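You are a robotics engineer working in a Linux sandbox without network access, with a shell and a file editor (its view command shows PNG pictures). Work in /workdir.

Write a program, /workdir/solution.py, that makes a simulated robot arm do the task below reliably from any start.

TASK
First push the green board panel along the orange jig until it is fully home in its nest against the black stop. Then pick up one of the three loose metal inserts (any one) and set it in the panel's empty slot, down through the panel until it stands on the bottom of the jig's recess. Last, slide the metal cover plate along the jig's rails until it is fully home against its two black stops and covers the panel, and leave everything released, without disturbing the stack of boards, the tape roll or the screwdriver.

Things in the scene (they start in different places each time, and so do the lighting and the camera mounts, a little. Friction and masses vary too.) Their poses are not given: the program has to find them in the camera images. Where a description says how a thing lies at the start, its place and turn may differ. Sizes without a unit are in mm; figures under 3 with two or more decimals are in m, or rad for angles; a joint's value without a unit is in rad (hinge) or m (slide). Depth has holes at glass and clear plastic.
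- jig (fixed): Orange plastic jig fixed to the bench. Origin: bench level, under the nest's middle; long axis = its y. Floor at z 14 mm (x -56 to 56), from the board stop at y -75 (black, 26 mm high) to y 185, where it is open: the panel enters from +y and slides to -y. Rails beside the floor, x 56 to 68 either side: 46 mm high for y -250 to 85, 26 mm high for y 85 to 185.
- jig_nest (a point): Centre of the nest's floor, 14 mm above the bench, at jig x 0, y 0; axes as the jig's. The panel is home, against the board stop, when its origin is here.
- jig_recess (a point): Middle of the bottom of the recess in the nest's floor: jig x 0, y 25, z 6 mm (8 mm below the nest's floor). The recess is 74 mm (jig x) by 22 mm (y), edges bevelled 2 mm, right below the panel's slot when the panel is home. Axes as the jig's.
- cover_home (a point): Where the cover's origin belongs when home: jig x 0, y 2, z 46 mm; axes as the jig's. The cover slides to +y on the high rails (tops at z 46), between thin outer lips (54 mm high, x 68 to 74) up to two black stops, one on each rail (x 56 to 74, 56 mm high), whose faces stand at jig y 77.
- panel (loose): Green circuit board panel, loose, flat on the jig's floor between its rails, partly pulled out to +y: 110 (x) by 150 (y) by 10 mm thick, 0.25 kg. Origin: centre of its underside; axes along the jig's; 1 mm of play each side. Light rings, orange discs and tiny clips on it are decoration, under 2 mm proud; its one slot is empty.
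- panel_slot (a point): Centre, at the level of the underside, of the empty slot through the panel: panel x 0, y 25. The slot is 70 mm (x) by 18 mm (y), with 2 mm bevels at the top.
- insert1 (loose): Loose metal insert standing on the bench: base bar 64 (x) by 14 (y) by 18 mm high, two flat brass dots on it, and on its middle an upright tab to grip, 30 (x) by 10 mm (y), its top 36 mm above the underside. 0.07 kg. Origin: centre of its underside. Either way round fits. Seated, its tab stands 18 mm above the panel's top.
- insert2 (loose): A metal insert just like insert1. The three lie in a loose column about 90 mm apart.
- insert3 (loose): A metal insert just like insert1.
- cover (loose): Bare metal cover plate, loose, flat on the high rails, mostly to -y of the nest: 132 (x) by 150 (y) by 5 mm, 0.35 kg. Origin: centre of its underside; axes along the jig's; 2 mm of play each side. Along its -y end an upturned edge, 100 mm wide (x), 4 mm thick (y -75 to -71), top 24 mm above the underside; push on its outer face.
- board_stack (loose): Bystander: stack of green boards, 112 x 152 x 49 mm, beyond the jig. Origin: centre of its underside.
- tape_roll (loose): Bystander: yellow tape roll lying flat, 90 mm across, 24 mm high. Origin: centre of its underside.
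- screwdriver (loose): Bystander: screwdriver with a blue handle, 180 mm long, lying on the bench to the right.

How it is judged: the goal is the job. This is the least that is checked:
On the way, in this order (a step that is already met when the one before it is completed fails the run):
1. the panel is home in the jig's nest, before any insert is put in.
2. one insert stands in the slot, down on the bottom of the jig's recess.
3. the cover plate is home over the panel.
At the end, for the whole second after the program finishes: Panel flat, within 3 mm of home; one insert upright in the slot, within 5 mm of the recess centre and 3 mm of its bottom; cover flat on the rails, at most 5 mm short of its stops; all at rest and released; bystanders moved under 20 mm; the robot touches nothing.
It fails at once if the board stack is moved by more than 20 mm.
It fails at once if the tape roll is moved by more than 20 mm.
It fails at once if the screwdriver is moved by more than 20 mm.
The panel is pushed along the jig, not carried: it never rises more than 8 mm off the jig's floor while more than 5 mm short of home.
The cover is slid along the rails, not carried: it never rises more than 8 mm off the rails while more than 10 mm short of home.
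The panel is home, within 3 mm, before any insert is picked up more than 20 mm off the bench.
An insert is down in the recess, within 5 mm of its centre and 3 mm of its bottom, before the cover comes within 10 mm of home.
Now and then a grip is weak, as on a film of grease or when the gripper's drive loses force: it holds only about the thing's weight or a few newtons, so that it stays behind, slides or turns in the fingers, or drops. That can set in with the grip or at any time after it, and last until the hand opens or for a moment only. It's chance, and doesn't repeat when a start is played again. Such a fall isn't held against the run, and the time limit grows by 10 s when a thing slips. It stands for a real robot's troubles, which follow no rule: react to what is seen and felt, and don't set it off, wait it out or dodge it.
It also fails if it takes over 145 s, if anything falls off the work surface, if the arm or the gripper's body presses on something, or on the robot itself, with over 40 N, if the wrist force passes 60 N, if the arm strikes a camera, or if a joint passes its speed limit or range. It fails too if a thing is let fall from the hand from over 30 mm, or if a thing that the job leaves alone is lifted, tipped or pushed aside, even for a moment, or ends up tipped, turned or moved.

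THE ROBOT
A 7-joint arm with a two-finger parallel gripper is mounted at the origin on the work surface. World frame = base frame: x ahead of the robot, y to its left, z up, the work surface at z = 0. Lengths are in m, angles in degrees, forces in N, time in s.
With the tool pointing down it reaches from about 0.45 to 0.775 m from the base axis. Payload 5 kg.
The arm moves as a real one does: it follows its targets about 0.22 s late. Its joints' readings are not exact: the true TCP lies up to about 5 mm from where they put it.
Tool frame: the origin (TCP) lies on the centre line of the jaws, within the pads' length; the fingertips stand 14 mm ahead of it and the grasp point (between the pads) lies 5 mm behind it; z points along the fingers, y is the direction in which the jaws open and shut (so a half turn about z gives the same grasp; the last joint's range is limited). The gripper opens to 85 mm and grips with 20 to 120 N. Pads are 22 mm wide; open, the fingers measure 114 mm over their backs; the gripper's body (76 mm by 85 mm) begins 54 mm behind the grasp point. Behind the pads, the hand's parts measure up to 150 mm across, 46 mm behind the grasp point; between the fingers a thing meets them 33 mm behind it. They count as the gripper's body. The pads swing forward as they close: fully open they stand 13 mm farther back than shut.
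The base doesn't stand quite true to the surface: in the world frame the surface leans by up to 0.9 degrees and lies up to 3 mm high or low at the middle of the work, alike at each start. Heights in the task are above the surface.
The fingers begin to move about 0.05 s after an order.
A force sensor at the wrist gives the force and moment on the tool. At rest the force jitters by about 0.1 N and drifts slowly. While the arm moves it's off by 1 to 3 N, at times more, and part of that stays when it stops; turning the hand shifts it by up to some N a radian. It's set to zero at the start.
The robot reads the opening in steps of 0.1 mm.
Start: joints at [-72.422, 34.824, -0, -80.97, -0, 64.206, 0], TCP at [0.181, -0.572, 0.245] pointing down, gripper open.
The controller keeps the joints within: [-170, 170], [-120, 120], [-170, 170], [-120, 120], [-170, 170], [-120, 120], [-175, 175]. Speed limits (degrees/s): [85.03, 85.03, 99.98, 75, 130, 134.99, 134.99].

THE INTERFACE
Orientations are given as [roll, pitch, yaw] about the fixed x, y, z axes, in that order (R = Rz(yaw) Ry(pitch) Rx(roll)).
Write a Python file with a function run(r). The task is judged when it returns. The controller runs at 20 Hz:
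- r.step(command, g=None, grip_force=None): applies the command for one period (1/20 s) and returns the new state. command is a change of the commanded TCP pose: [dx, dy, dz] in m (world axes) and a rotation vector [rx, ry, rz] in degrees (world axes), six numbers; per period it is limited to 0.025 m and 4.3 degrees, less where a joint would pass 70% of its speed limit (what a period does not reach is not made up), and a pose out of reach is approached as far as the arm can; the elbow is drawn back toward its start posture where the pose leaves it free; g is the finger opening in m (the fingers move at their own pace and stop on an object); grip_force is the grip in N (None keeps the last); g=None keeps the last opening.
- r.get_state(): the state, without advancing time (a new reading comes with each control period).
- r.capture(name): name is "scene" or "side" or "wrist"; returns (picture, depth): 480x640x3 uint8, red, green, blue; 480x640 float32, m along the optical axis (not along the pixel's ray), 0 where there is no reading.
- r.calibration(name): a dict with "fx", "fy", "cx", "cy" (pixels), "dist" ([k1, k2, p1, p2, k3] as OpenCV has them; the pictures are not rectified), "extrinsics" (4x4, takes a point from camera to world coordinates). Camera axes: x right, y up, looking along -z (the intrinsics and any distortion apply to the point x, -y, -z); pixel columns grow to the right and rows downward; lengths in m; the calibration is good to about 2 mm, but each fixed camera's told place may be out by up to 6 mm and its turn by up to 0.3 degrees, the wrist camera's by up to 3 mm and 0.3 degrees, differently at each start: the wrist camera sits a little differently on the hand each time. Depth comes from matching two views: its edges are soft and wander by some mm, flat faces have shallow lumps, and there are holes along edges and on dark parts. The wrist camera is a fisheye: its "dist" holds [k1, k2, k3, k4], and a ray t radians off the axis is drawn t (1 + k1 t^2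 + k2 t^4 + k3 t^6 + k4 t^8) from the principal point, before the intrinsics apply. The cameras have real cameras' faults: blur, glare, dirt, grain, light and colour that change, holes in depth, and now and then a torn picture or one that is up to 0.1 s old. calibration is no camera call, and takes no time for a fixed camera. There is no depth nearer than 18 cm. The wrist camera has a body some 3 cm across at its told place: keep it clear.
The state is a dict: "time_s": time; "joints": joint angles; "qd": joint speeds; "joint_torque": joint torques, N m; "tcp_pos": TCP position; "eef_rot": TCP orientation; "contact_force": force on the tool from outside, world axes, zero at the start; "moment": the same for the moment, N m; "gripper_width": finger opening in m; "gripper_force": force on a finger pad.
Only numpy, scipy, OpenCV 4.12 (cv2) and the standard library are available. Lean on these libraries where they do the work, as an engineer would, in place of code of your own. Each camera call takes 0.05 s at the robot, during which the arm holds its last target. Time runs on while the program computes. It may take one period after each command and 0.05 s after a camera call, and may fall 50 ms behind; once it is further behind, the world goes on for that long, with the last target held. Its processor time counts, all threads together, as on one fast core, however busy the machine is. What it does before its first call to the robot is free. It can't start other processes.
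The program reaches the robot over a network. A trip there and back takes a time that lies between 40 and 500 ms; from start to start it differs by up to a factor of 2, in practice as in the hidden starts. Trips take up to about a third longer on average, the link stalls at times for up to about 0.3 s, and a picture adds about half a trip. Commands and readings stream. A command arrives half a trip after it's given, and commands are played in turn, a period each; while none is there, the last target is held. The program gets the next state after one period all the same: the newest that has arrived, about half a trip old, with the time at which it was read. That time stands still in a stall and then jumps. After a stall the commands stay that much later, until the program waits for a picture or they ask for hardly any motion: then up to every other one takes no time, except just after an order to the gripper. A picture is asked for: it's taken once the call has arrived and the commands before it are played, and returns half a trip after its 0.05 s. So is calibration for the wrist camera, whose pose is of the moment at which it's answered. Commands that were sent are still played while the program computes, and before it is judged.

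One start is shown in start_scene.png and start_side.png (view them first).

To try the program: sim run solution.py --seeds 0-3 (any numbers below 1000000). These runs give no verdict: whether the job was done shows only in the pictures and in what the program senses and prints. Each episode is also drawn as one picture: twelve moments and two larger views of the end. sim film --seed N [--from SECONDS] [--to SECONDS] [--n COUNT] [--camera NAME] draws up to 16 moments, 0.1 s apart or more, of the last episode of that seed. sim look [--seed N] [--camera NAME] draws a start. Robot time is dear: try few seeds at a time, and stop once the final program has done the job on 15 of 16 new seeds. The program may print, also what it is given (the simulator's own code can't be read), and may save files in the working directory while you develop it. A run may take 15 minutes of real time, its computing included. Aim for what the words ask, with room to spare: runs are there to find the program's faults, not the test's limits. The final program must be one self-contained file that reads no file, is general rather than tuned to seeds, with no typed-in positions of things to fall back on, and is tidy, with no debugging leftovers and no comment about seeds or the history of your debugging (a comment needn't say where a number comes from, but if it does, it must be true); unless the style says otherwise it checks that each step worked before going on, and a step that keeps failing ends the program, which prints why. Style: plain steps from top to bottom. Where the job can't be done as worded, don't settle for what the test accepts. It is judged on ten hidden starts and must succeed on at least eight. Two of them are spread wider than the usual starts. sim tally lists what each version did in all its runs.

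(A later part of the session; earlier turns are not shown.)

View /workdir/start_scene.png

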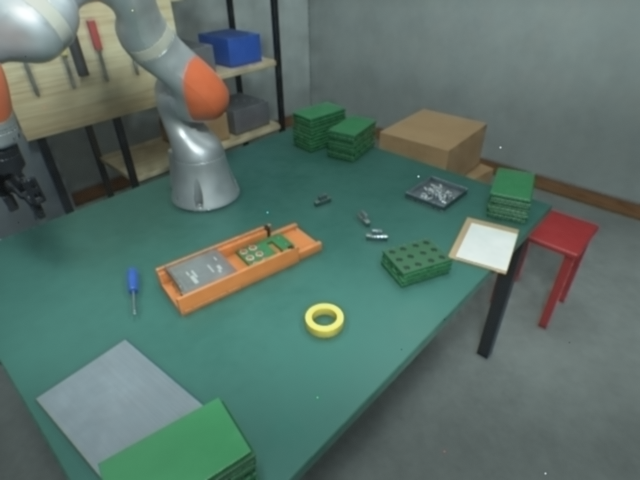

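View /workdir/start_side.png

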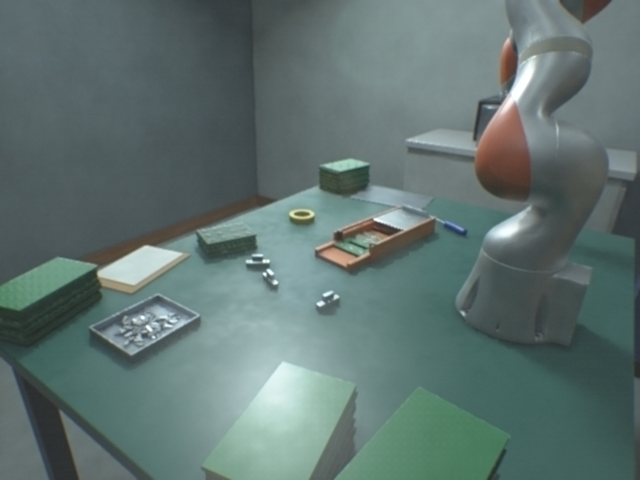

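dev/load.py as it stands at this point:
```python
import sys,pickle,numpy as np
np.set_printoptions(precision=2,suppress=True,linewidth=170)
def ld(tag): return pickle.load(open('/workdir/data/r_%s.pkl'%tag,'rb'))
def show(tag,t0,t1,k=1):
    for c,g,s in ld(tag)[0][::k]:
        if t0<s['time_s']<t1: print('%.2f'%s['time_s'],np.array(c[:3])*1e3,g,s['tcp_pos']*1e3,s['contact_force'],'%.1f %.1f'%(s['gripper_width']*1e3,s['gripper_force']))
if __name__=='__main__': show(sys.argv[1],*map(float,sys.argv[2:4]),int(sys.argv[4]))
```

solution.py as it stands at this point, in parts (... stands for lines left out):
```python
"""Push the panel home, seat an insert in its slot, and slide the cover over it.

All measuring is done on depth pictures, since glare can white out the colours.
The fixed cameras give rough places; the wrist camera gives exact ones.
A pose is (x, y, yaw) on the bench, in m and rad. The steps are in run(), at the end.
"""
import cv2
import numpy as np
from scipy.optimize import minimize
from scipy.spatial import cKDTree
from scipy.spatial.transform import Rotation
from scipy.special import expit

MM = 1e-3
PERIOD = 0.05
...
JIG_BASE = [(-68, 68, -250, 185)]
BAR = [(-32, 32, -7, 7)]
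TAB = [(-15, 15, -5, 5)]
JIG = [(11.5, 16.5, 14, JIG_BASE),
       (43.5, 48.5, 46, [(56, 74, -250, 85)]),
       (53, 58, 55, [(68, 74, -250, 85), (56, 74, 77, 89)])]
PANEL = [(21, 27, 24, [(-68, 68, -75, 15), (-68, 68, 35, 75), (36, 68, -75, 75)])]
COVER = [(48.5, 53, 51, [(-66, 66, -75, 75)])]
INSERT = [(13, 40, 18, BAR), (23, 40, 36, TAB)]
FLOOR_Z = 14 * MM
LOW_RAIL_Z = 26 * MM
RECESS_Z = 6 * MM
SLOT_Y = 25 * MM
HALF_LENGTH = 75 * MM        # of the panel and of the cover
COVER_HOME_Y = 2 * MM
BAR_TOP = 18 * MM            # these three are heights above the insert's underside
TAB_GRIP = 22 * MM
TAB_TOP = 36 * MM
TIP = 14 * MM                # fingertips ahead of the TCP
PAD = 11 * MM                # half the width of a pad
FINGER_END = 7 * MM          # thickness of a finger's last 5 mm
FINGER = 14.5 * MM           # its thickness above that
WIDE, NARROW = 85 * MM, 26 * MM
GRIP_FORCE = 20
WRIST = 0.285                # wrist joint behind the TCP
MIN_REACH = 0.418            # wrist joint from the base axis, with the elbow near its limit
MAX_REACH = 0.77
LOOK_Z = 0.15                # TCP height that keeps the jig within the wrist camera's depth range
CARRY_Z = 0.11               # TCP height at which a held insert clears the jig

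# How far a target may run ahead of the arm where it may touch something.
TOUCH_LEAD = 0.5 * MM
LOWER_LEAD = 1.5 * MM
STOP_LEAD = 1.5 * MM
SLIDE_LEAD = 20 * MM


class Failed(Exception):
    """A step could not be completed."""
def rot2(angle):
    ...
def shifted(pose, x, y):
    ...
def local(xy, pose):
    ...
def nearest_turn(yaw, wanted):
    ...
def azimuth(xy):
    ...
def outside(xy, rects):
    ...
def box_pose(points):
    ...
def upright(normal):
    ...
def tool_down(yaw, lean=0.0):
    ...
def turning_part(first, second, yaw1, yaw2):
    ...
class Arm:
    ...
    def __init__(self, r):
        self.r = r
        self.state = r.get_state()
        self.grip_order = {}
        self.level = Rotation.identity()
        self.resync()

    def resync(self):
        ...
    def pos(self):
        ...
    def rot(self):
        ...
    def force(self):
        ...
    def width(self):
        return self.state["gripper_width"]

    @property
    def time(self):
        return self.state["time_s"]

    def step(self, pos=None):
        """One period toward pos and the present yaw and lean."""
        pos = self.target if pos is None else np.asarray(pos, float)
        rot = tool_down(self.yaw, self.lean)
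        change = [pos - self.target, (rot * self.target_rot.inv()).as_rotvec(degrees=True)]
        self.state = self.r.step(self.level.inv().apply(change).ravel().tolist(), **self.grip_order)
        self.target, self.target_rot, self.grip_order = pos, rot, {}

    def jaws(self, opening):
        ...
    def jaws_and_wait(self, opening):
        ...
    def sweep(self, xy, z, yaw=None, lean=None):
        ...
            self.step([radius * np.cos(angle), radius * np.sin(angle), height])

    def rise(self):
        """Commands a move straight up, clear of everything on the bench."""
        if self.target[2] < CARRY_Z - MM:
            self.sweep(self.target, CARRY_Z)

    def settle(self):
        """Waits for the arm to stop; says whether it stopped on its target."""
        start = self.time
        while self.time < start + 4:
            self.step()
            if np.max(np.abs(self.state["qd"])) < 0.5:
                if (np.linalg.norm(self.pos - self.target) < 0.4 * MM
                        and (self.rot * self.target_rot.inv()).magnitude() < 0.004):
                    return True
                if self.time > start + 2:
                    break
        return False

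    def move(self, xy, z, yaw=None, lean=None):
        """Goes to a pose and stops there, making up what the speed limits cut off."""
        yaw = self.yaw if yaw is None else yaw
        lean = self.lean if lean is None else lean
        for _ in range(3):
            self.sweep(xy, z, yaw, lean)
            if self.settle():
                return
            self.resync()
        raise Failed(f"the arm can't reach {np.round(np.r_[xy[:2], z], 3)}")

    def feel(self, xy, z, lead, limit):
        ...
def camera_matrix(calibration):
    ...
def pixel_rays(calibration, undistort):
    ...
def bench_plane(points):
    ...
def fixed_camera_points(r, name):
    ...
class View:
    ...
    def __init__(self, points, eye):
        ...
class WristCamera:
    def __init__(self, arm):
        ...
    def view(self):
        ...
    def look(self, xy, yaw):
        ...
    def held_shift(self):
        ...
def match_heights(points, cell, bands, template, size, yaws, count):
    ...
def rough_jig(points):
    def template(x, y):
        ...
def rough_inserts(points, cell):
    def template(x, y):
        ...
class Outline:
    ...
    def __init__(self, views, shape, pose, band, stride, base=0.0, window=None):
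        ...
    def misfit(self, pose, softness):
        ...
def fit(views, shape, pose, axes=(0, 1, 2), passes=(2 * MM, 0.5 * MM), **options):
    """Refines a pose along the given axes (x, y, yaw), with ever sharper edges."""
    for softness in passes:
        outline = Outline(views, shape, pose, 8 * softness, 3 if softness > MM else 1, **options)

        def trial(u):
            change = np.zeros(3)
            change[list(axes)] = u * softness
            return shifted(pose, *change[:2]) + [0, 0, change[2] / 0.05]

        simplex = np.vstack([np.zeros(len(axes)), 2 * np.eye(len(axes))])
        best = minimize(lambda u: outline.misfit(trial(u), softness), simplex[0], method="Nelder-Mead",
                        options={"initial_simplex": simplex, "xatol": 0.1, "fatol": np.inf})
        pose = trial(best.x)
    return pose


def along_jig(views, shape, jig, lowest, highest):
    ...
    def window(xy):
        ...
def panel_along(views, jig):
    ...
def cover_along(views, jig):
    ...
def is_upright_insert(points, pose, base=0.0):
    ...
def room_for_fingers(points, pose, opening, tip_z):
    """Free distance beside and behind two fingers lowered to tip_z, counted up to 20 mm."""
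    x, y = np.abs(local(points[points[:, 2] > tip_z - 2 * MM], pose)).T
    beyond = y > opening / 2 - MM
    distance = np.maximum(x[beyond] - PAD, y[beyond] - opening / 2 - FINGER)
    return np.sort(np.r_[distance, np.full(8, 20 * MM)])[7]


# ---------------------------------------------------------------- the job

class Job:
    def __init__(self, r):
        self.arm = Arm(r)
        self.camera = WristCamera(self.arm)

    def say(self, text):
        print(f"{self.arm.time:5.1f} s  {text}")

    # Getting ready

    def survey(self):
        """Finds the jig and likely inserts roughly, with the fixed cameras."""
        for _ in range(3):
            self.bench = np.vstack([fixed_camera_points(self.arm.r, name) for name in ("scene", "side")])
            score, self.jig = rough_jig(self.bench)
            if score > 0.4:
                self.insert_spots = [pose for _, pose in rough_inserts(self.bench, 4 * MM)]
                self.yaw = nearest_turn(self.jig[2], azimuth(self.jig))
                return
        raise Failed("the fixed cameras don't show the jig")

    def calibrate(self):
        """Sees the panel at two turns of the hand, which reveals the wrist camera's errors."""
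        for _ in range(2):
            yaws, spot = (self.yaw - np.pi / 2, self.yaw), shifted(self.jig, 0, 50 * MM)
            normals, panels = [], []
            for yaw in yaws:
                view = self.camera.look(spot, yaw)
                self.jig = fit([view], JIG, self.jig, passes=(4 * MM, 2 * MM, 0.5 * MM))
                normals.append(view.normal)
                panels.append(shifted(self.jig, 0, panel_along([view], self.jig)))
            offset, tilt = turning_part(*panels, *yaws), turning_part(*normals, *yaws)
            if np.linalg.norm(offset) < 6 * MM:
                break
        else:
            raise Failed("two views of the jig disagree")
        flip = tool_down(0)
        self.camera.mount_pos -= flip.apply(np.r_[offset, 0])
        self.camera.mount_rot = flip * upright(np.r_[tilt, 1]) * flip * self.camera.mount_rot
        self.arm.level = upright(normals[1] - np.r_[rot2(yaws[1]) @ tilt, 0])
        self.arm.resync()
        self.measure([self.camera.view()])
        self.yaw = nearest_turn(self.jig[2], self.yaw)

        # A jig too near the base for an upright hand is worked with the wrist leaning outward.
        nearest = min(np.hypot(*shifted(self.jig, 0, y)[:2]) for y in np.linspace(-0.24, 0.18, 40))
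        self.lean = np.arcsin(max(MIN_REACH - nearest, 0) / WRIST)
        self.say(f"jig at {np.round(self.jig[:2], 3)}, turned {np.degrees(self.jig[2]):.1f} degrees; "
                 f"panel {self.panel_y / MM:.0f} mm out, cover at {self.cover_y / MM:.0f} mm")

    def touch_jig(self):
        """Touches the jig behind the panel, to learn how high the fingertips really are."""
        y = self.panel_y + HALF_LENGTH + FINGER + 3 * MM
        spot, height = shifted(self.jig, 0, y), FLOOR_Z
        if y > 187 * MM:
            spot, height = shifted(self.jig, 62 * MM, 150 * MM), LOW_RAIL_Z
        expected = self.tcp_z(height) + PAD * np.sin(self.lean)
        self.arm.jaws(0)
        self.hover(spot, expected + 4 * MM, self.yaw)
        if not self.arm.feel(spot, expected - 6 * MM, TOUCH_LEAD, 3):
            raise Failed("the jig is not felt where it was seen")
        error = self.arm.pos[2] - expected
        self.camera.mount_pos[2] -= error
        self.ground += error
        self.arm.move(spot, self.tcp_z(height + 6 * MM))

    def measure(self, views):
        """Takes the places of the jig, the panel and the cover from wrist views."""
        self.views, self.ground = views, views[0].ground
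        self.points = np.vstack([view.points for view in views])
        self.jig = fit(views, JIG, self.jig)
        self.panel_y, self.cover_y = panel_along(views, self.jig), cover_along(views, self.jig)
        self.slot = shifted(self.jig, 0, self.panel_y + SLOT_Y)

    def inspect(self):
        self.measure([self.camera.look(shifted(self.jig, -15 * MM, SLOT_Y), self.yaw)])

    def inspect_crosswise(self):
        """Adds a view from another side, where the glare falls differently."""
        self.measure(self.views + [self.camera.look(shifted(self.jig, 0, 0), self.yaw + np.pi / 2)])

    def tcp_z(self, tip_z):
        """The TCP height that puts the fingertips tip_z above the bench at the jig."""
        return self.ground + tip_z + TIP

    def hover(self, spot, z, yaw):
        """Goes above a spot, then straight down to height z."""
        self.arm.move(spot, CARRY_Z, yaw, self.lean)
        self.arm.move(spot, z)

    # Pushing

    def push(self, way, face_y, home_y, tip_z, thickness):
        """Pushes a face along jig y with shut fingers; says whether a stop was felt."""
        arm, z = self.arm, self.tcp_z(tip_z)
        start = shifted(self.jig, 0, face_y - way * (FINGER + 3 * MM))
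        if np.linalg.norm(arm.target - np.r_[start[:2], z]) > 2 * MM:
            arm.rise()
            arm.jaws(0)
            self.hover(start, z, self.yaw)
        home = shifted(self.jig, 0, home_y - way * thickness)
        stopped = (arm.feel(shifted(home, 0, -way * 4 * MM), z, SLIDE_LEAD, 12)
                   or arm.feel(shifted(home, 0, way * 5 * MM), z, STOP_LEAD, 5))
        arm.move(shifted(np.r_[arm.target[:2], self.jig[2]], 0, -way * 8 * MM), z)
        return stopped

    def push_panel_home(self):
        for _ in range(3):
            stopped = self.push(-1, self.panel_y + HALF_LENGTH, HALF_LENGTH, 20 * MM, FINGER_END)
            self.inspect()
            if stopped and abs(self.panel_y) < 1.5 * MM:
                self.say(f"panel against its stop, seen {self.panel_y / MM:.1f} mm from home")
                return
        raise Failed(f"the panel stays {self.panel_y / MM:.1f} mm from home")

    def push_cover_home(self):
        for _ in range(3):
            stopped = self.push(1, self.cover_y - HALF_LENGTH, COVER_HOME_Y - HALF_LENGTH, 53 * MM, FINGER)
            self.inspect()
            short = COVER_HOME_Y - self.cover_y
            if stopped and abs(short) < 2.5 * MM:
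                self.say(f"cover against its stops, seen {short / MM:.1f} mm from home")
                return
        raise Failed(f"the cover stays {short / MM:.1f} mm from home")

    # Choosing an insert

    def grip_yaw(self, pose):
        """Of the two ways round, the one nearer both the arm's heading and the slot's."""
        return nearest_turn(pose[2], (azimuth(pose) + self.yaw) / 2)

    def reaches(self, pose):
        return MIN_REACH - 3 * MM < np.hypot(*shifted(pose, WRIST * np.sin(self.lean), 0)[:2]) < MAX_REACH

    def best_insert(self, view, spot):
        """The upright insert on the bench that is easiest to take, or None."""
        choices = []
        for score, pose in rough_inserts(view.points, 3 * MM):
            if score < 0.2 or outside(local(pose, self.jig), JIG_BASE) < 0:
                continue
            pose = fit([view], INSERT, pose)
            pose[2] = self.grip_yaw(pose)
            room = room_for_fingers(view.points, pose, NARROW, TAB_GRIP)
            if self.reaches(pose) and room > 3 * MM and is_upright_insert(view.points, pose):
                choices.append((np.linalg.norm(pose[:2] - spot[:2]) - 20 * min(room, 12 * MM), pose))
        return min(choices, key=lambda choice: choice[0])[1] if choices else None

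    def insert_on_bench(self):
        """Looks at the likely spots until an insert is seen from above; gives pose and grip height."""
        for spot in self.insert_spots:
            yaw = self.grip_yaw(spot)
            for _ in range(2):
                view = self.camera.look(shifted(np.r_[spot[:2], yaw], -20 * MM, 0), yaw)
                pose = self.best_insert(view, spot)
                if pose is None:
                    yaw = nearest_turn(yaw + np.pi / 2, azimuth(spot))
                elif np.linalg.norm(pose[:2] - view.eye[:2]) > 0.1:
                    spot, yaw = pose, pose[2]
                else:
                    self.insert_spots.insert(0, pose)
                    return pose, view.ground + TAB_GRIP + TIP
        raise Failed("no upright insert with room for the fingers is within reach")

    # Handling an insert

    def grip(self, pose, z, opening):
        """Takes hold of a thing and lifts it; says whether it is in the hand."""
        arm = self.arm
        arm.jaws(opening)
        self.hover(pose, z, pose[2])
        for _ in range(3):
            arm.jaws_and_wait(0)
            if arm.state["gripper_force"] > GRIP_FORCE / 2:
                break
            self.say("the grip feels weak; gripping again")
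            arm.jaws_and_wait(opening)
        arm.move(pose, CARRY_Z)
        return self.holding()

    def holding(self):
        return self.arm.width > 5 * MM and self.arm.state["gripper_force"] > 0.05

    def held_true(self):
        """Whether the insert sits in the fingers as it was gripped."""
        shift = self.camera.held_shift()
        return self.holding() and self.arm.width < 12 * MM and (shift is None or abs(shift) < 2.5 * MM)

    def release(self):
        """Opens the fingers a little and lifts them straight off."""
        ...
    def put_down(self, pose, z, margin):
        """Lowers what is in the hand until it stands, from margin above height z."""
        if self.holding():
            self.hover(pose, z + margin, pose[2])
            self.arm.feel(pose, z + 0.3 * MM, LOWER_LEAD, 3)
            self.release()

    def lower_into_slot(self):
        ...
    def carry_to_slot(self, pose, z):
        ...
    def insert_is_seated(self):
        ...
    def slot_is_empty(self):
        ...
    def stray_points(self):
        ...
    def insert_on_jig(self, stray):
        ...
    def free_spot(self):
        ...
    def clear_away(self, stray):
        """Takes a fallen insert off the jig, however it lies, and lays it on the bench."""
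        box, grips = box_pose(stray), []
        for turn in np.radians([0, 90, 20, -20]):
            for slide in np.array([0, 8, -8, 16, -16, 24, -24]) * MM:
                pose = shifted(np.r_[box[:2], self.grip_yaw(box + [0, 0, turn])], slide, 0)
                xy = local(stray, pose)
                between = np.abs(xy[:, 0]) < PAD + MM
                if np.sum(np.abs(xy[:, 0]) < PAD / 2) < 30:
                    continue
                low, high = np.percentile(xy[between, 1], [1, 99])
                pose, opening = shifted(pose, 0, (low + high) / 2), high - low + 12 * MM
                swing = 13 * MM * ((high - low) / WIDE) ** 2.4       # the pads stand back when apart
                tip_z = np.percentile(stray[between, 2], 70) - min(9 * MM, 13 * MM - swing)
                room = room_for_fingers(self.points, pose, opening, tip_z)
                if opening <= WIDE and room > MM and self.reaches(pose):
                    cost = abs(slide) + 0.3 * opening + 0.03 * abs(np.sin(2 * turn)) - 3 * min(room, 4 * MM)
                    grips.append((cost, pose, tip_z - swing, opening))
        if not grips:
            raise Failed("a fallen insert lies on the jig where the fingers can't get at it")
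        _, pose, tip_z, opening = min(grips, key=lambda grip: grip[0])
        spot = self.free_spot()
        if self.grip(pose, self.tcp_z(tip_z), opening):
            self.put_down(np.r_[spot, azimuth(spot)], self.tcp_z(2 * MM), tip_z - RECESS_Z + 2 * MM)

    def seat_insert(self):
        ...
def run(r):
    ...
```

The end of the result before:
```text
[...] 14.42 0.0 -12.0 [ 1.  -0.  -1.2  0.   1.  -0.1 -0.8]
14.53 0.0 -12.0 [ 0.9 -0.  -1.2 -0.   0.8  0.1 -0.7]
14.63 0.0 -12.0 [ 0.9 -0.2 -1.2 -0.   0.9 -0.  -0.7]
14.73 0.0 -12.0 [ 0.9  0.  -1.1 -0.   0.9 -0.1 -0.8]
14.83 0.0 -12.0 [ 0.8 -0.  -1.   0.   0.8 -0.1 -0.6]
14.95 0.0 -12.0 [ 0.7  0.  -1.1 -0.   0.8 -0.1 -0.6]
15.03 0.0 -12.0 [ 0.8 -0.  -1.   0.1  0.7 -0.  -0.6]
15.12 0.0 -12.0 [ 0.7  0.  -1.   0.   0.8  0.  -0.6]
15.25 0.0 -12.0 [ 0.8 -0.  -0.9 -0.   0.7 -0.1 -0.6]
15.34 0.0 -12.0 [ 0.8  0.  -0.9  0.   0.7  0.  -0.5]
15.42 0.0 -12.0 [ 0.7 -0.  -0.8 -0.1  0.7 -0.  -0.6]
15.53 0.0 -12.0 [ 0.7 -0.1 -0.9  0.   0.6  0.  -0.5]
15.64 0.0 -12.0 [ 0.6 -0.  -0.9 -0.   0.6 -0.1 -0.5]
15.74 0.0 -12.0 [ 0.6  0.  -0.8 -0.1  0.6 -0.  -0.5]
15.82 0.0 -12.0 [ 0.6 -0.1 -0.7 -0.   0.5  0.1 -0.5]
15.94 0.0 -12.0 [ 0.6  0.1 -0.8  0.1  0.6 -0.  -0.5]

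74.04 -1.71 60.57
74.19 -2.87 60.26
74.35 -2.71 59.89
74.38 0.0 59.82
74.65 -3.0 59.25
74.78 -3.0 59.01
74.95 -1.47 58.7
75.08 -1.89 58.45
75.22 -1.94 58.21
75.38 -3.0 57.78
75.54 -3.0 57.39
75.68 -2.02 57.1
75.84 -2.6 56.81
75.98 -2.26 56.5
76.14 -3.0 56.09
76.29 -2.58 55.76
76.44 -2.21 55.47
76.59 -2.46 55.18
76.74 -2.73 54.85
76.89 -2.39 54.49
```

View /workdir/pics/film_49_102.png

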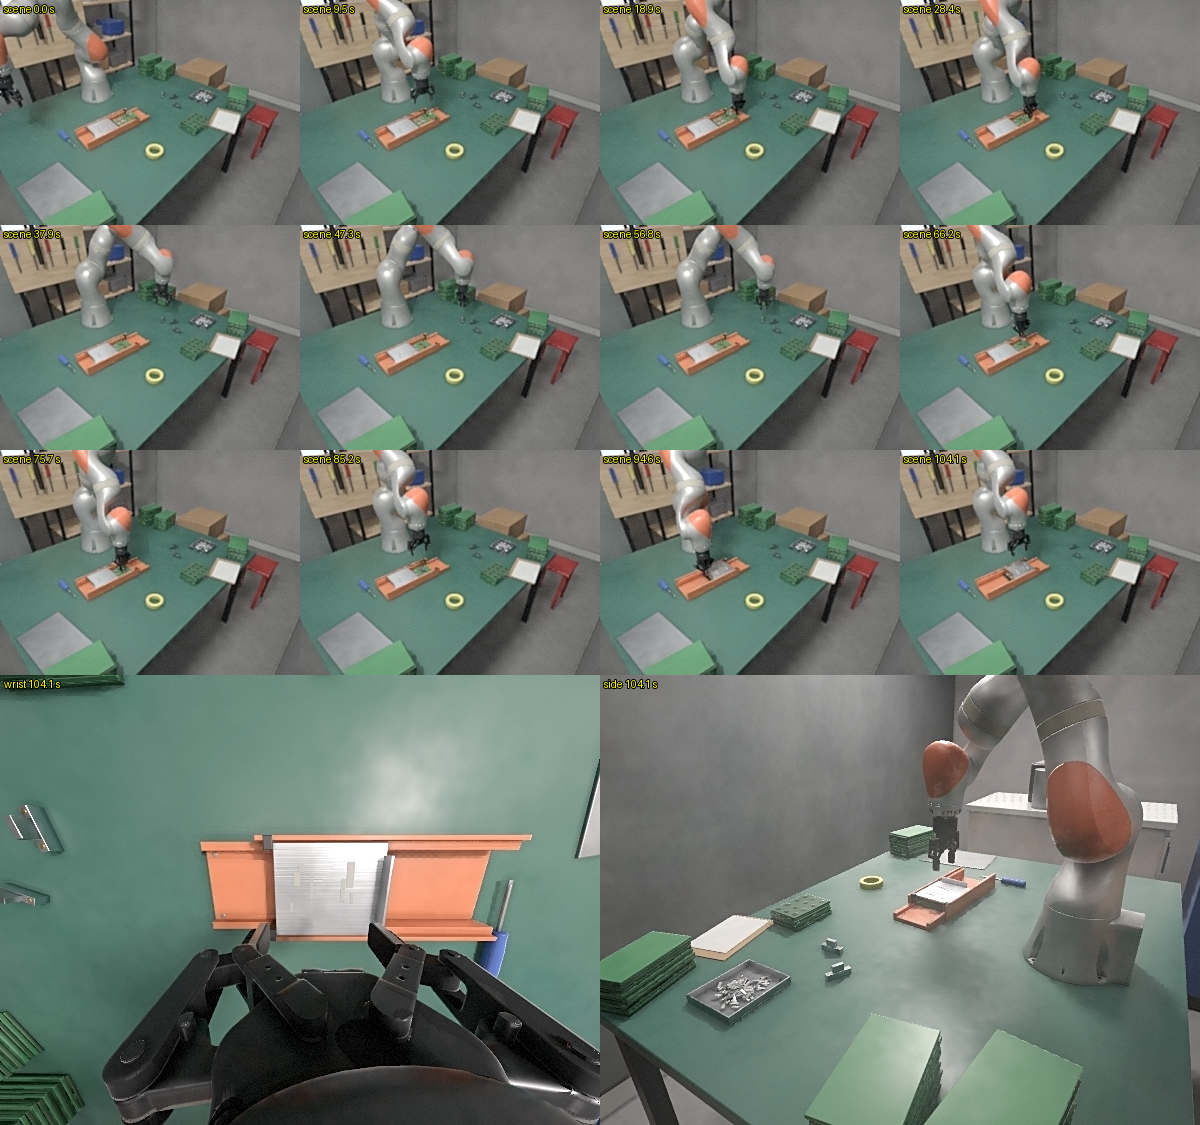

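```bash
cd /workdir; python3 - <<'E'
s=open('solution.py').read()
a=s.index('    def settle(self):');b=s.index('    def move(self')
s=s[:a]+'''    def settle(self):
        """Waits for the TCP to stop; says whether it stopped on its target."""
        start, near = self.time, 0
        while self.time < start + 2.5 and near < 2:
            self.step()
            near += (np.linalg.norm(self.pos - self.target) < 0.3 * MM
                     and (self.rot * self.target_rot.inv()).magnitude() < 0.002)
        return near == 2

'''+s[b:]
s=s.replace("TOUCH_LEAD = 0.5","TOUCH_LEAD = 0.6")
open('solution.py','w').write(s)
E
cat > dev/inject.py <<'E'

_MODE=dict(MODES)
def _mode(job):
    return _MODE['%.4f'%job.arm.r.cal['scene']['extrinsics'][0,3]]
_c=Job.carry_to_slot
def _carry(s,pose,z):
    m=_mode(s)
    if hasattr(s,'inj') or m[0]!='drop': return _c(s,pose,z)
    s.inj=1;a=s.arm;_,x,y,turn,base,roll=m;t=a.time
    p=shifted(s.jig,x*MM,y*MM);a.move(p,CARRY_Z,s.yaw+np.radians(turn));a.move(p,s.tcp_z(base*MM+TAB_GRIP))
    if roll:
        a.jaws_and_wait(.013);a.move(shifted(np.r_[p[:2],a.yaw],0,0),a.target[2]+.004);a.move(shifted(np.r_[p[:2],a.yaw],0,roll*MM),a.target[2]+.004)
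    a.jaws_and_wait(.04);a.rise();print('      . injected, took',a.time-t)
Job.carry_to_slot=_carry
_g=Job.grip
def _grip(s,pose,z,o):
    m=_mode(s)
    if m[0]=='grip' and not hasattr(s,'inj'):
        s.inj=1;return _g(s,shifted(pose,m[1]*MM,0),z+m[2]*MM,o)
    return _g(s,pose,z,o)
Job.grip=_grip
E
mk(){ (cat solution.py dev/dbg.py; sed "s/MODES/$1/" dev/inject.py; cat dev/rec.py) > dev/t.py; }
# scene-camera tags: 1:1.2306 3:1.2464 5:1.2342 7:1.2220
mk "{'1.2306':('drop',5,55,15,26,0),'1.2464':('drop',0,25,70,26,22),'1.2342':('drop',12,25,0,26,0),'1.2220':('grip',0,6)}"; sim run dev/t.py --seeds 1,3,5,7
```

```text
seed 1: ran (91.25 s, 2.66 s of it while the program computed)
  peaks (forces smoothed over 0.04 s; joint_speed as a share of its limit): {'wrist_N': 14.76, 'joint_speed': 0.45}
  printed:
      9.7 s  jig at [0.63 0.03], turned 11.1 degrees; panel 50 mm out, cover at -140 mm
          . touch_jig (array([0.66, 1.7 , 1.39]), np.float64(0.0), 21.5)
     30.1 s  panel against its stop, seen -0.9 mm from home
          . best_insert ((array([530.71, 314.21,  16.12]), 20), 33.075)
          . held_shift (np.float64(-0.73), 9.3, 22.9, 39.5583)
          . injected, took 5.441699999999997
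          . insert_is_seated (np.False_, array([-11.25,  47.8 ]), np.float64(-0.7))
          . insert_is_seated (np.False_, array([-11.67,  49.11]), np.float64(-0.2))
          . held_shift (np.float64(-0.73), 9.3, 23.5, 57.1583)
          . held_shift (np.float64(-0.73), 9.3, 23.5, 59.1417)
          . lower_into_slot (np.True_, np.float64(0.15), 71.4)
          . insert_is_seated (np.True_, array([ 0.86, 24.43]), np.float64(-0.7))
          . insert_is_seated (np.True_, array([ 0.86, 24.43]), np.float64(-0.7))
     74.3 s  an insert is seen standing on the bottom of the recess
     89.1 s  cover against its stops, seen -0.3 mm from home
    Done.
    tag 1.23056
seed 3: ran (100.6 s, 2.59 s of it while the program computed)
  peaks (forces smoothed over 0.04 s; joint_speed as a share of its limit): {'wrist_N': 18.62, 'joint_speed': 0.47}
  printed:
      9.7 s  jig at [ 0.55 -0.01], turned 1.9 degrees; panel 51 mm out, cover at -131 mm
          . touch_jig (array([-0.85, -0.4 ,  3.03]), np.float64(0.0), 23.4583)
     32.0 s  panel against its stop, seen -0.3 mm from home
          . best_insert ((array([522.12, 402.99, -11.62]), 20), 35.3583)
          . held_shift (np.float64(-1.13), 9.3, 23.0, 41.9583)
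          . injected, took 9.824999999999996
          . insert_is_seated (np.False_, array([-18.31,  12.03]), np.float64(-0.3))
          . insert_is_seated (np.False_, array([ -44.41, -273.1 ]), np.float64(0.2))
          . held_shift (np.float64(-0.44), 9.3, 24.7, 64.1167)
          . held_shift (np.float64(-0.44), 9.3, 24.7, 67.2167)
          . lower_into_slot (np.True_, np.float64(-0.32), 80.3083)
          . insert_is_seated (np.True_, array([ 0.77, 25.21]), np.float64(-0.3))
          . insert_is_seated (np.True_, array([ 0.77, 25.21]), np.float64(-0.3))
     83.2 s  an insert is seen standing on the bottom of the recess
     98.4 s  cover against its stops, seen -0.2 mm from home
    Done.
    tag 1.24639
seed 5: ran (125.65 s, 3.72 s of it while the program computed)
  peaks (forces smoothed over 0.04 s; joint_speed as a share of its limit): {'wrist_N': 14.44, 'joint_speed': 0.46}
  printed:
      9.7 s  jig at [ 0.64 -0.07], turned -5.8 degrees; panel 48 mm out, cover at -162 mm
          . touch_jig (array([-2.54, -0.76,  0.16]), np.float64(0.0), 21.1)
     30.2 s  panel against its stop, seen -0.1 mm from home
          . best_insert ((array([478.73, 216.63, -44.9 ]), 20), 33.525)
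          . held_shift (np.float64(-0.84), 9.3, 24.6, 40.975)
          . injected, took 6.183299999999996
          . insert_is_seated (np.False_, array([20.6 , 25.11]), np.float64(-0.3))
          . insert_is_seated (np.False_, array([19.3, 26.5]), np.float64(0.2))
     52.2 s  an insert has fallen on the jig; clearing it away
     59.0 s  the grip feels weak; gripping again
          . insert_is_seated (np.False_, array([ 1039.77, -1743.06]), np.float64(-0.3))
          . insert_is_seated (np.False_, array([ 1039.77, -1743.06]), np.float64(-0.3))
          . best_insert ((array([519.15, 291.27,  25.17]), 20), 76.7417)
     83.0 s  the grip feels weak; gripping again
          . held_shift (np.float64(-0.13), 9.3, 23.1, 86.575)
          . held_shift (np.float64(-0.13), 9.3, 23.1, 89.6917)
          . lower_into_slot (np.True_, np.float64(0.12), 103.6)
          . insert_is_seated (np.True_, array([ 0.63, 25.07]), np.float64(-0.3))
          . insert_is_seated (np.True_, array([ 0.63, 25.07]), np.float64(-0.3))
    106.7 s  an insert is seen standing on the bottom of the recess
    123.4 s  cover against its stops, seen -0.3 mm from home
    Done.
    tag 1.23419
seed 7: ran (76.17 s, 2.5 s of it while the program computed)
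  peaks (forces smoothed over 0.04 s; joint_speed as a share of its limit): {'wrist_N': 33.56, 'joint_speed': 0.46}
  printed:
     10.3 s  jig at [0.56 0.08], turned -6.9 degrees; panel 73 mm out, cover at -129 mm
          . touch_jig (array([-0.59,  0.84,  1.36]), np.float64(0.0), 23.0417)
     33.1 s  panel against its stop, seen -0.4 mm from home
          . best_insert ((array([558.39, 384.53, -49.21]), 20), 36.5167)
          . held_shift (np.float64(0.4), 9.2, 23.7, 43.3583)
          . held_shift (np.float64(0.4), 9.2, 23.7, 46.5583)
          . lower_into_slot (np.True_, np.float64(5.97), 55.7083)
          . insert_is_seated (np.True_, array([ 1.01, 25.28]), np.float64(-0.6))
          . insert_is_seated (np.True_, array([ 1.01, 25.28]), np.float64(-0.6))
     58.6 s  an insert is seen standing on the bottom of the recess
     73.9 s  cover against its stops, seen -0.0 mm from home
    Done.
    tag 1.22201
seed 1 drawn, picture: /workdir/pics/film_53_1.png
seed 3 drawn, picture: /workdir/pics/film_53_3.png
seed 5 drawn, picture: /workdir/pics/film_53_5.png
seed 7 drawn, picture: /workdir/pics/film_53_7.png
4 run
```

```bash
cd /workdir/dev; python3 load.py 1.23419 57.8 61.5 3; echo; python3 load.py 1.23419 81.8 86 3; cd ..; sim film --seed 5 --from 46 --to 76 --n 12 --camera wrist
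```

View /workdir/pics/film_53_5.png

```text
57.87 [0. 0. 0.] None [641.51 -44.79  59.7 ] [-0.32 -0.81 -0.09] 22.6 0.0
58.02 [0. 0. 0.] None [641.53 -44.79  59.  ] [-0.3  -0.56 -0.06] 22.6 0.0
58.17 [0. 0. 0.] None [641.54 -44.79  58.84] [-0.23 -0.75  0.05] 22.6 0.0
58.31 [0. 0. 0.] None [641.54 -44.79  58.8 ] [-0.45 -0.7  -0.04] 22.6 0.0
58.47 [0. 0. 0.] None [641.54 -44.79  58.79] [-0.32 -0.53 -0.07] 22.6 0.0
58.61 [0. 0. 0.] None [641.54 -44.79  58.79] [-0.37 -0.67  0.19] 22.6 0.0
58.74 [0. 0. 0.] None [641.54 -44.79  58.8 ] [-0.59 -0.43  1.18] 9.2 23.2
58.91 [0. 0. 0.] None [641.55 -44.79  58.82] [-0.5  -0.38  0.44] 9.2 23.1
59.05 [0. 0. 0.] None [641.54 -44.8   58.79] [-0.35 -0.71 -0.02] 9.8 6.3
59.21 [0. 0. 0.] None [641.54 -44.8   58.79] [-0.25 -0.96  0.19] 9.8 6.0
59.38 [0. 0. 0.] None [641.54 -44.8   58.79] [-0.31 -0.89 -0.03] 9.8 6.0
59.52 [0. 0. 0.] None [641.54 -44.8   58.79] [-0.37 -0.62  0.12] 9.8 6.0
59.67 [0. 0. 0.] None [641.54 -44.8   58.79] [-0.25 -0.84  0.14] 15.7 0.0
59.81 [0. 0. 0.] None [641.55 -44.79  58.79] [-0.41 -0.67  0.02] 22.6 0.0
59.96 [0. 0. 0.] None [641.54 -44.79  58.79] [-0.42 -0.61 -0.05] 22.6 0.0
60.11 [0. 0. 0.] 0 [641.54 -44.79  58.79] [-0.44 -0.6   0.17] 22.6 0.0
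60.27 [0. 0. 0.] None [641.54 -44.79  58.79] [-0.35 -0.54  0.07] 22.6 0.0
60.42 [0. 0. 0.] None [641.54 -44.79  58.79] [-0.21 -0.55  0.14] 22.6 0.0
60.58 [0. 0. 0.] None [641.54 -44.79  58.79] [-0.4  -0.65  0.22] 22.6 0.0
60.72 [0. 0. 0.] None [641.54 -44.79  58.79] [-0.37 -0.7   0.05] 10.5 0.0
60.87 [0. 0. 0.] None [641.55 -44.8   58.82] [-0.63 -0.61  0.93] 9.2 23.2
61.02 [0. 0. 0.] None [641.55 -44.8   58.83] [-0.58 -0.54  0.96] 9.2 23.2
61.14 [-0.01  0.01  3.35] None [641.55 -44.79  58.82] [-0.63 -0.74  0.93] 9.2 23.2
61.33 [-0.01  0.02  6.89] None [641.55 -44.8   58.83] [-0.42 -0.6   1.19] 9.2 23.2
61.47 [-0.01  0.02  6.18] None [641.55 -44.8   58.83] [-0.62 -0.72  1.27] 9.2 23.2

81.97 [0. 0. 0.] None [519.08 291.36  37.63] [-0.31 -0.78  0.09] 26.0 0.0
82.12 [0. 0. 0.] 0 [519.09 291.36  37.36] [-0.28 -0.84  0.16] 26.0 0.0
82.26 [0. 0. 0.] None [519.09 291.36  37.31] [-0.48 -0.87  0.14] 26.0 0.0
82.42 [0. 0. 0.] None [519.1  291.36  37.29] [-0.4  -0.98  0.16] 26.0 0.0
82.58 [0. 0. 0.] None [519.1  291.36  37.29] [-0.36 -0.91  0.12] 21.3 0.0
82.73 [0. 0. 0.] None [519.13 291.38  37.33] [-0.36 -0.87  1.36] 9.3 24.1
82.88 [0. 0. 0.] None [519.13 291.38  37.32] [-0.44 -0.95  1.07] 9.3 24.1
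83.03 [0. 0. 0.] None [519.1  291.36  37.28] [-0.41 -0.89 -0.16] 9.9 1.7
83.14 [0. 0. 0.] None [519.09 291.36  37.28] [-0.3  -0.91  0.11] 9.9 1.6
83.31 [0. 0. 0.] None [519.09 291.36  37.28] [-0.38 -0.74  0.13] 9.9 1.6
83.47 [0. 0. 0.] None [519.09 291.36  37.28] [-0.37 -1.03  0.11] 9.9 1.6
83.61 [0. 0. 0.] None [519.1  291.36  37.29] [-0.39 -0.95  0.25] 25.5 0.0
83.78 [0. 0. 0.] None [519.1  291.36  37.29] [-0.32 -0.81  0.1 ] 26.0 0.0
83.92 [0. 0. 0.] None [519.1  291.36  37.29] [-0.31 -0.7   0.11] 26.0 0.0
84.08 [0. 0. 0.] None [519.1  291.37  37.29] [-0.3  -0.72  0.02] 26.0 0.0
84.21 [0. 0. 0.] None [519.1  291.37  37.29] [-0.15 -0.85  0.09] 26.0 0.0
84.38 [0. 0. 0.] None [519.1  291.36  37.29] [-0.44 -0.73  0.18] 26.0 0.0
84.53 [0. 0. 0.] None [519.17 291.39  37.37] [-0.36 -1.2   2.46] 9.3 23.6
84.68 [0. 0. 0.] None [519.17 291.39  37.36] [-0.26 -0.94  2.07] 9.3 23.4
84.83 [0. 0. 0.] None [519.17 291.39  37.36] [-0.19 -0.95  2.19] 9.3 23.4
84.97 [-0.    0.01  2.97] None [519.16 291.39  37.35] [-0.31 -0.92  1.96] 9.3 23.4
85.12 [-0.01  0.02  6.79] None [519.16 291.39  37.35] [-0.09 -0.93  1.88] 9.3 23.4
85.28 [-0.01  0.02  7.75] None [519.16 291.39  37.35] [-0.07 -0.92  1.95] 9.3 23.4
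85.41 [-0.01  0.02  5.84] None [519.08 291.35  37.48] [-0.18 -0.88 -0.86] 9.3 23.1
85.58 [-0.    0.    1.06] None [518.98 291.32  42.19] [ 0.04 -0.25 -1.65] 9.3 23.1
85.71 [0. 0. 0.] None [519.01 291.37  52.87] [-0.18 -0.43 -2.19] 9.3 23.1
85.88 [0. 0. 0.] None [519.17 291.52  74.57] [-0.19 -0.74 -1.17] 9.3 23.1
picture: /workdir/pics/part_0_5.png
```

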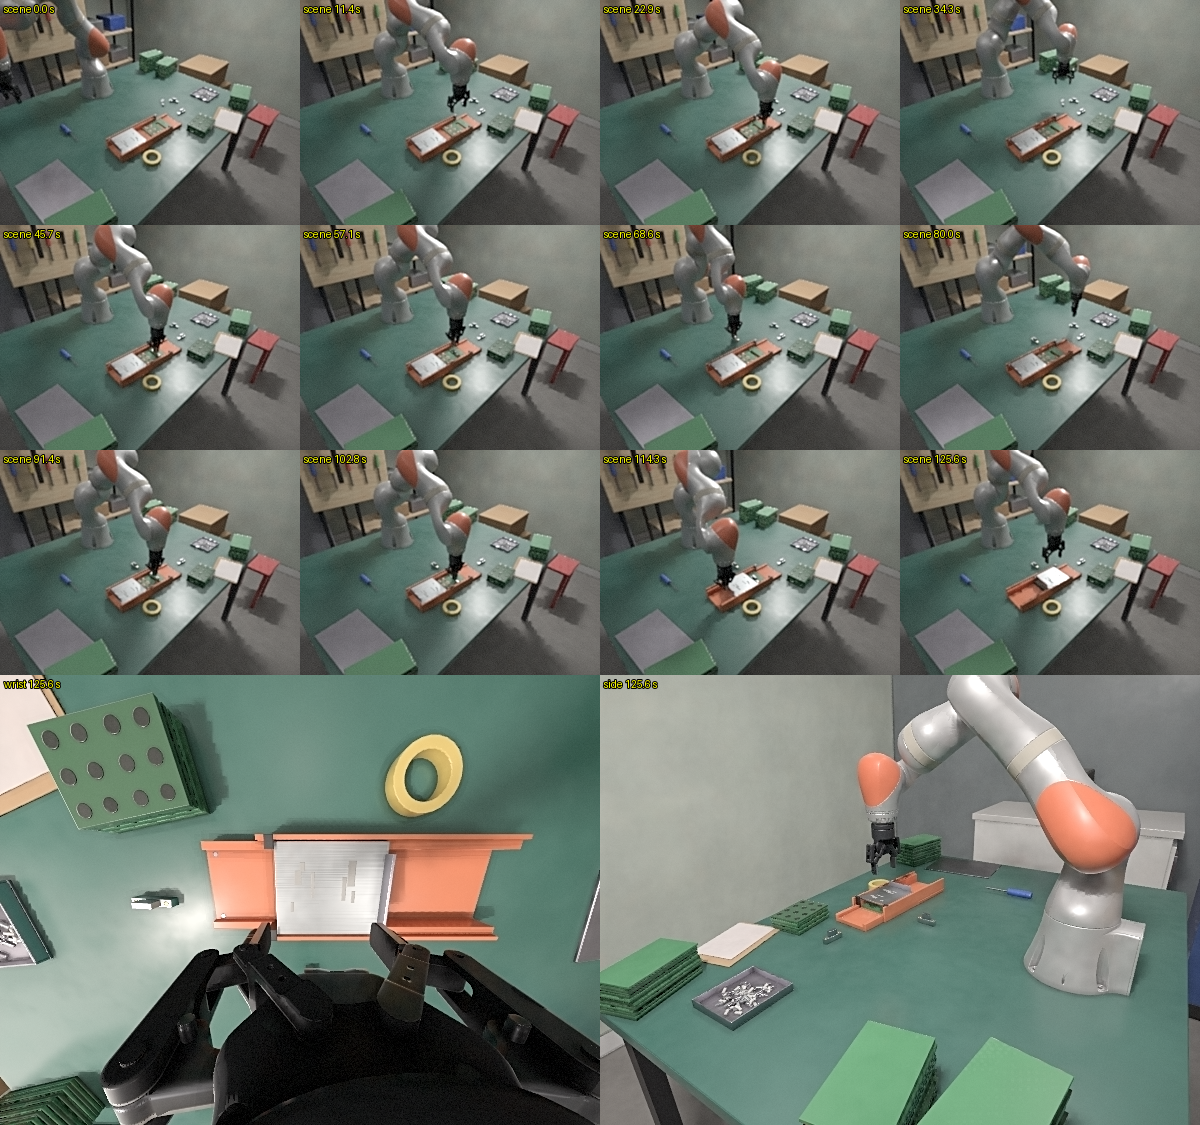

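```bash
cd /workdir; python3 - <<'E'
s=open('solution.py').read()
def rep(a,b):
    global s
    assert s.count(a)==1,a
    s=s.replace(a,b)
rep("LOWER_LEAD = 1.5","LOWER_LEAD = 1.3")
rep('''"""
import cv2''','''"""
from collections import deque

import cv2''')
rep('''        self.grip_order = {}
        self.level''','''        self.grip_order = {}
        self.pad_forces = deque([0.0], maxlen=6)
        self.level''')
rep('''        self.target, self.target_rot, self.grip_order = pos, rot, {}
''','''        self.target, self.target_rot, self.grip_order = pos, rot, {}
        self.pad_forces.append(self.state["gripper_force"])
''')
rep('''    def step(self, pos=None):''','''    @property
    def holding(self):
        return self.width > 5 * MM and max(self.pad_forces) > 0.05

    def step(self, pos=None):''')
rep('''        return self.holding()

    def holding(self):
        return self.arm.width > 5 * MM and self.arm.state["gripper_force"] > 0.05
''','''        return arm.holding
''')
rep("return self.holding() and","return self.arm.holding and")
rep("if self.holding():","if self.arm.holding:")
rep('''if arm.state["gripper_force"] > GRIP_FORCE / 2:
                break
            self.say("the grip feels weak; gripping again")
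            arm.jaws_and_wait(opening)
''','''XX''')
rep('''        for _ in range(3):
            arm.jaws_and_wait(0)
            XX''','''        arm.jaws_and_wait(0)
        for _ in range(2):
            if arm.pad_forces[-1] < GRIP_FORCE / 2:
                self.say("the grip feels weak; gripping again")
                arm.jaws_and_wait(opening)
                arm.jaws_and_wait(0)
''')
rep('''        best = minimize(lambda u: outline.misfit(trial(u), softness), simplex[0], method="Nelder-Mead",
''','''        best = minimize(lambda u: outline.misfit(trial(u), softness), simplex[0],
                        method="Nelder-Mead", bounds=[(-8, 8)] * len(axes),
''')
a=s.index('    def best_insert(');b=s.index('    # Handling an insert')
s=s[:a]+'''    def best_insert(self, view, spot):
        """The upright insert to take from the bench, or None; one already handled comes first."""
        choices = []
        for score, pose in rough_inserts(view.points, 3 * MM):
            if score < 0.2 or outside(local(pose, self.jig), JIG_BASE) < 0:
                continue
            pose = fit([view], INSERT, pose)
            pose[2] = self.grip_yaw(pose)
            room = room_for_fingers(view.points, pose, NARROW, TAB_GRIP)
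            if self.reaches(pose) and room > 3 * MM and is_upright_insert(view.points, pose):
                cost = np.linalg.norm(pose[:2] - spot[:2]) - 20 * min(room, 12 * MM)
                choices.append((self.is_untouched(pose), cost, pose))
        return min(choices, key=lambda choice: choice[:2])[2] if choices else None

    def is_untouched(self, pose):
        return any(np.linalg.norm(pose[:2] - other[:2]) < 20 * MM for other in self.untouched)

    def insert_on_bench(self):
        """Looks at the likely spots until an insert is seen from above; gives pose and grip height."""
        spots = self.untouched
        if self.last_spot is not None:
            fallen = self.best_insert(self.views[0], self.last_spot)
            spots = [self.last_spot if fallen is None or self.is_untouched(fallen) else fallen] + spots
        for spot in spots:
            yaw = self.grip_yaw(spot)
            for _ in range(2):
                view = self.camera.look(shifted(np.r_[spot[:2], yaw], -20 * MM, 0), yaw)
                pose = self.best_insert(view, spot)
                if pose is None:
                    yaw = nearest_turn(yaw + np.pi / 2, azimuth(spot))
                elif np.linalg.norm(pose[:2] - view.eye[:2]) > 0.1:
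                    spot, yaw = pose, pose[2]
                else:
                    self.last_spot = pose
                    self.untouched = [other for other in self.untouched
                                      if np.linalg.norm(pose[:2] - other[:2]) >= 20 * MM]
                    return pose, view.ground + TAB_GRIP + TIP
        raise Failed("no upright insert with room for the fingers is within reach")

'''+s[b:]
rep('''                self.insert_spots = [pose for''','''                self.untouched = [pose for''')
rep('''        self.camera = WristCamera(self.arm)
''','''        self.camera = WristCamera(self.arm)
        self.untouched = []          # likely places of inserts that have not been handled
        self.last_spot = None        # where the insert last handled stood on the bench
''')
rep('''        spot = self.free_spot()
        if self.grip(pose, self.tcp_z(tip_z), opening):
            self.put_down(np.r_[spot, azimuth(spot)], self.tcp_z(2 * MM), tip_z - RECESS_Z + 2 * MM)
''','''        spot = self.free_spot()
        if self.grip(pose, self.tcp_z(tip_z), opening):
            self.last_spot = np.r_[spot, azimuth(spot)]
            self.put_down(self.last_spot, self.tcp_z(2 * MM), tip_z - RECESS_Z + 2 * MM)
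''')
open('solution.py','w').write(s)
s=open('dev/inject.py').read()
a=s.index("    p=shifted(s.jig,x*MM");b=s.index("Job.carry_to_slot=")
s=s[:a]+'''    p=shifted(s.jig,x*MM,y*MM);a.move(p,CARRY_Z,s.yaw+np.radians(turn))
    for k in range(1,31): ROLL[0]=np.radians(roll)*k/30;a.step()
    a.move(p,s.tcp_z(base*MM+TAB_GRIP))
    a.jaws_and_wait(.03);a.rise()
    for k in range(29,-1,-1): ROLL[0]=np.radians(roll)*k/30;a.step()
    print('      . injected, took',a.time-t)
ROLL=[0.]
def tool_down(yaw,lean=0.): return Rotation.from_euler("xyz",[np.pi+ROLL[0],lean,yaw])
_sv=Job.survey
def _survey(s):
    global MIN_REACH
    _sv(s)
    if _mode(s)[0]=='lean': MIN_REACH=_mode(s)[1]
Job.survey=_survey
'''+s[b:]
open('dev/inject.py','w').write(s)
E
mk(){ (cat solution.py dev/dbg.py; sed "s/MODES/$1/" dev/inject.py; cat dev/rec.py) > dev/t.py; }
# 8:1.2611 9:1.2354 6:1.2295 10:1.2310
mk "{'1.2611':('drop',0,45,10,30,-42),'1.2354':('drop',8,140,-25,22,-42),'1.2295':('lean',.47),'1.2310':('grip',5,0)}"; sim run dev/t.py --seeds 8,9,6,10
```

```text
seed 8: ran (72.91 s, 2.42 s of it while the program computed)
  peaks (forces smoothed over 0.04 s; joint_speed as a share of its limit): {'wrist_N': 15.53, 'joint_speed': 0.45}
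  printed:
     10.5 s  jig at [0.58 0.12], turned 6.9 degrees; panel 49 mm out, cover at -160 mm
          . touch_jig (array([0.37, 1.35, 1.35]), np.float64(0.0), 23.725)
     33.0 s  panel against its stop, seen -0.7 mm from home
          . best_insert ((array([359.87, 288.03,  -1.17]), 20), 36.1667)
          . held_shift (np.float64(-1.68), 9.3, 23.0, 43.2667)
          . injected, took 8.975000000000001
          . insert_is_seated (np.True_, array([-2.77, 26.47]), np.float64(-0.9))
          . insert_is_seated (np.True_, array([-2.77, 26.47]), np.float64(-0.9))
     53.7 s  an insert is seen standing on the bottom of the recess
     70.6 s  cover against its stops, seen -0.1 mm from home
    Done.
    tag 1.26107
seed 9: ran (109.47 s, 4.23 s of it while the program computed)
  peaks (forces smoothed over 0.04 s; joint_speed as a share of its limit): {'wrist_N': 14.94, 'joint_speed': 0.56}
  printed:
      9.8 s  jig at [ 0.64 -0.09], turned 6.8 degrees; panel 75 mm out, cover at -163 mm
          . touch_jig (array([ 0.03, -1.28,  3.  ]), np.float64(0.0), 22.8667)
     31.9 s  panel against its stop, seen -0.3 mm from home
          . best_insert (None, 34.8667)
          . best_insert (None, 39.0333)
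          . best_insert ((array([540.26, 389.39,  86.28]), 20), 44.525)
          . held_shift (np.float64(0.36), 9.3, 23.1, 50.7583)
          . injected, took 9.425000000000004
          . insert_is_seated (np.False_, array([-12.  ,  36.75]), np.float64(-0.3))
          . insert_is_seated (np.False_, array([-12.  ,  37.31]), np.float64(0.3))
          . held_shift (np.float64(-0.34), 9.3, 25.0, 73.8833)
          . held_shift (np.float64(-0.34), 9.3, 25.0, 76.2333)
          . lower_into_slot (np.True_, np.float64(0.04), 89.25)
          . insert_is_seated (np.True_, array([ 0.17, 25.03]), np.float64(-0.5))
          . insert_is_seated (np.True_, array([ 0.17, 25.03]), np.float64(-0.5))
     92.1 s  an insert is seen standing on the bottom of the recess
    107.4 s  cover against its stops, seen -0.2 mm from home
    Done.
    tag 1.23535
seed 6: ran (88.84 s, 3.03 s of it while the program computed)
  peaks (forces smoothed over 0.04 s; joint_speed as a share of its limit): {'wrist_N': 22.61, 'joint_speed': 0.45}
  printed:
     10.8 s  jig at [0.44 0.04], turned -3.3 degrees; panel 61 mm out, cover at -135 mm
          . touch_jig (array([-0.39, -1.15,  3.59]), np.float64(6.3), 26.3)
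     35.9 s  panel against its stop, seen -1.0 mm from home
          . best_insert ((array([611.17, 312.9 , -68.  ]), 20), 39.6333)
     44.9 s  the grip feels weak; gripping again
          . held_shift (np.float64(-1.41), 9.3, 23.0, 48.6)
          . held_shift (np.float64(-1.41), 9.3, 23.0, 52.2667)
          . lower_into_slot (np.True_, np.float64(-0.0), 67.0833)
          . insert_is_seated (np.True_, array([-0.03, 24.59]), np.float64(-0.8))
          . insert_is_seated (np.True_, array([-0.03, 24.59]), np.float64(-0.8))
     70.3 s  an insert is seen standing on the bottom of the recess
     86.4 s  cover against its stops, seen -0.1 mm from home
    Done.
    tag 1.22954
seed 10: ran (101.83 s, 3.58 s of it while the program computed)
  peaks (forces smoothed over 0.04 s; joint_speed as a share of its limit): {'wrist_N': 17.88, 'joint_speed': 0.44}
  printed:
      9.7 s  jig at [ 0.54 -0.14], turned -9.0 degrees; panel 36 mm out, cover at -145 mm
          . touch_jig (array([1.3 , 1.54, 0.15]), np.float64(0.0), 21.1833)
     29.8 s  panel against its stop, seen -0.5 mm from home
          . best_insert ((array([571.86, 245.53,  89.67]), 16), 33.7417)
          . held_shift (np.float64(-4.16), 9.4, 19.4, 40.3417)
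     40.3 s  the insert slipped as it was lifted
          . best_insert ((array([571.32, 243.  ,  89.86]), 16), 53.45)
          . best_insert ((array([571.83, 240.81,  89.82]), 17), 55.3333)
          . held_shift (np.float64(0.83), 9.3, 22.9, 62.025)
          . held_shift (np.float64(0.12), 9.3, 22.9, 65.7917)
          . lower_into_slot (np.True_, np.float64(0.2), 80.2167)
          . insert_is_seated (np.True_, array([ 1.49, 24.67]), np.float64(-0.6))
          . insert_is_seated (np.True_, array([ 1.49, 24.67]), np.float64(-0.6))
     83.2 s  an insert is seen standing on the bottom of the recess
     99.5 s  cover against its stops, seen -0.3 mm from home
    Done.
    tag 1.23101
seed 6 drawn, picture: /workdir/pics/film_57_6.png
seed 8 drawn, picture: /workdir/pics/film_57_8.png
seed 9 drawn, picture: /workdir/pics/film_57_9.png
seed 10 drawn, picture: /workdir/pics/film_57_10.png
4 run
```

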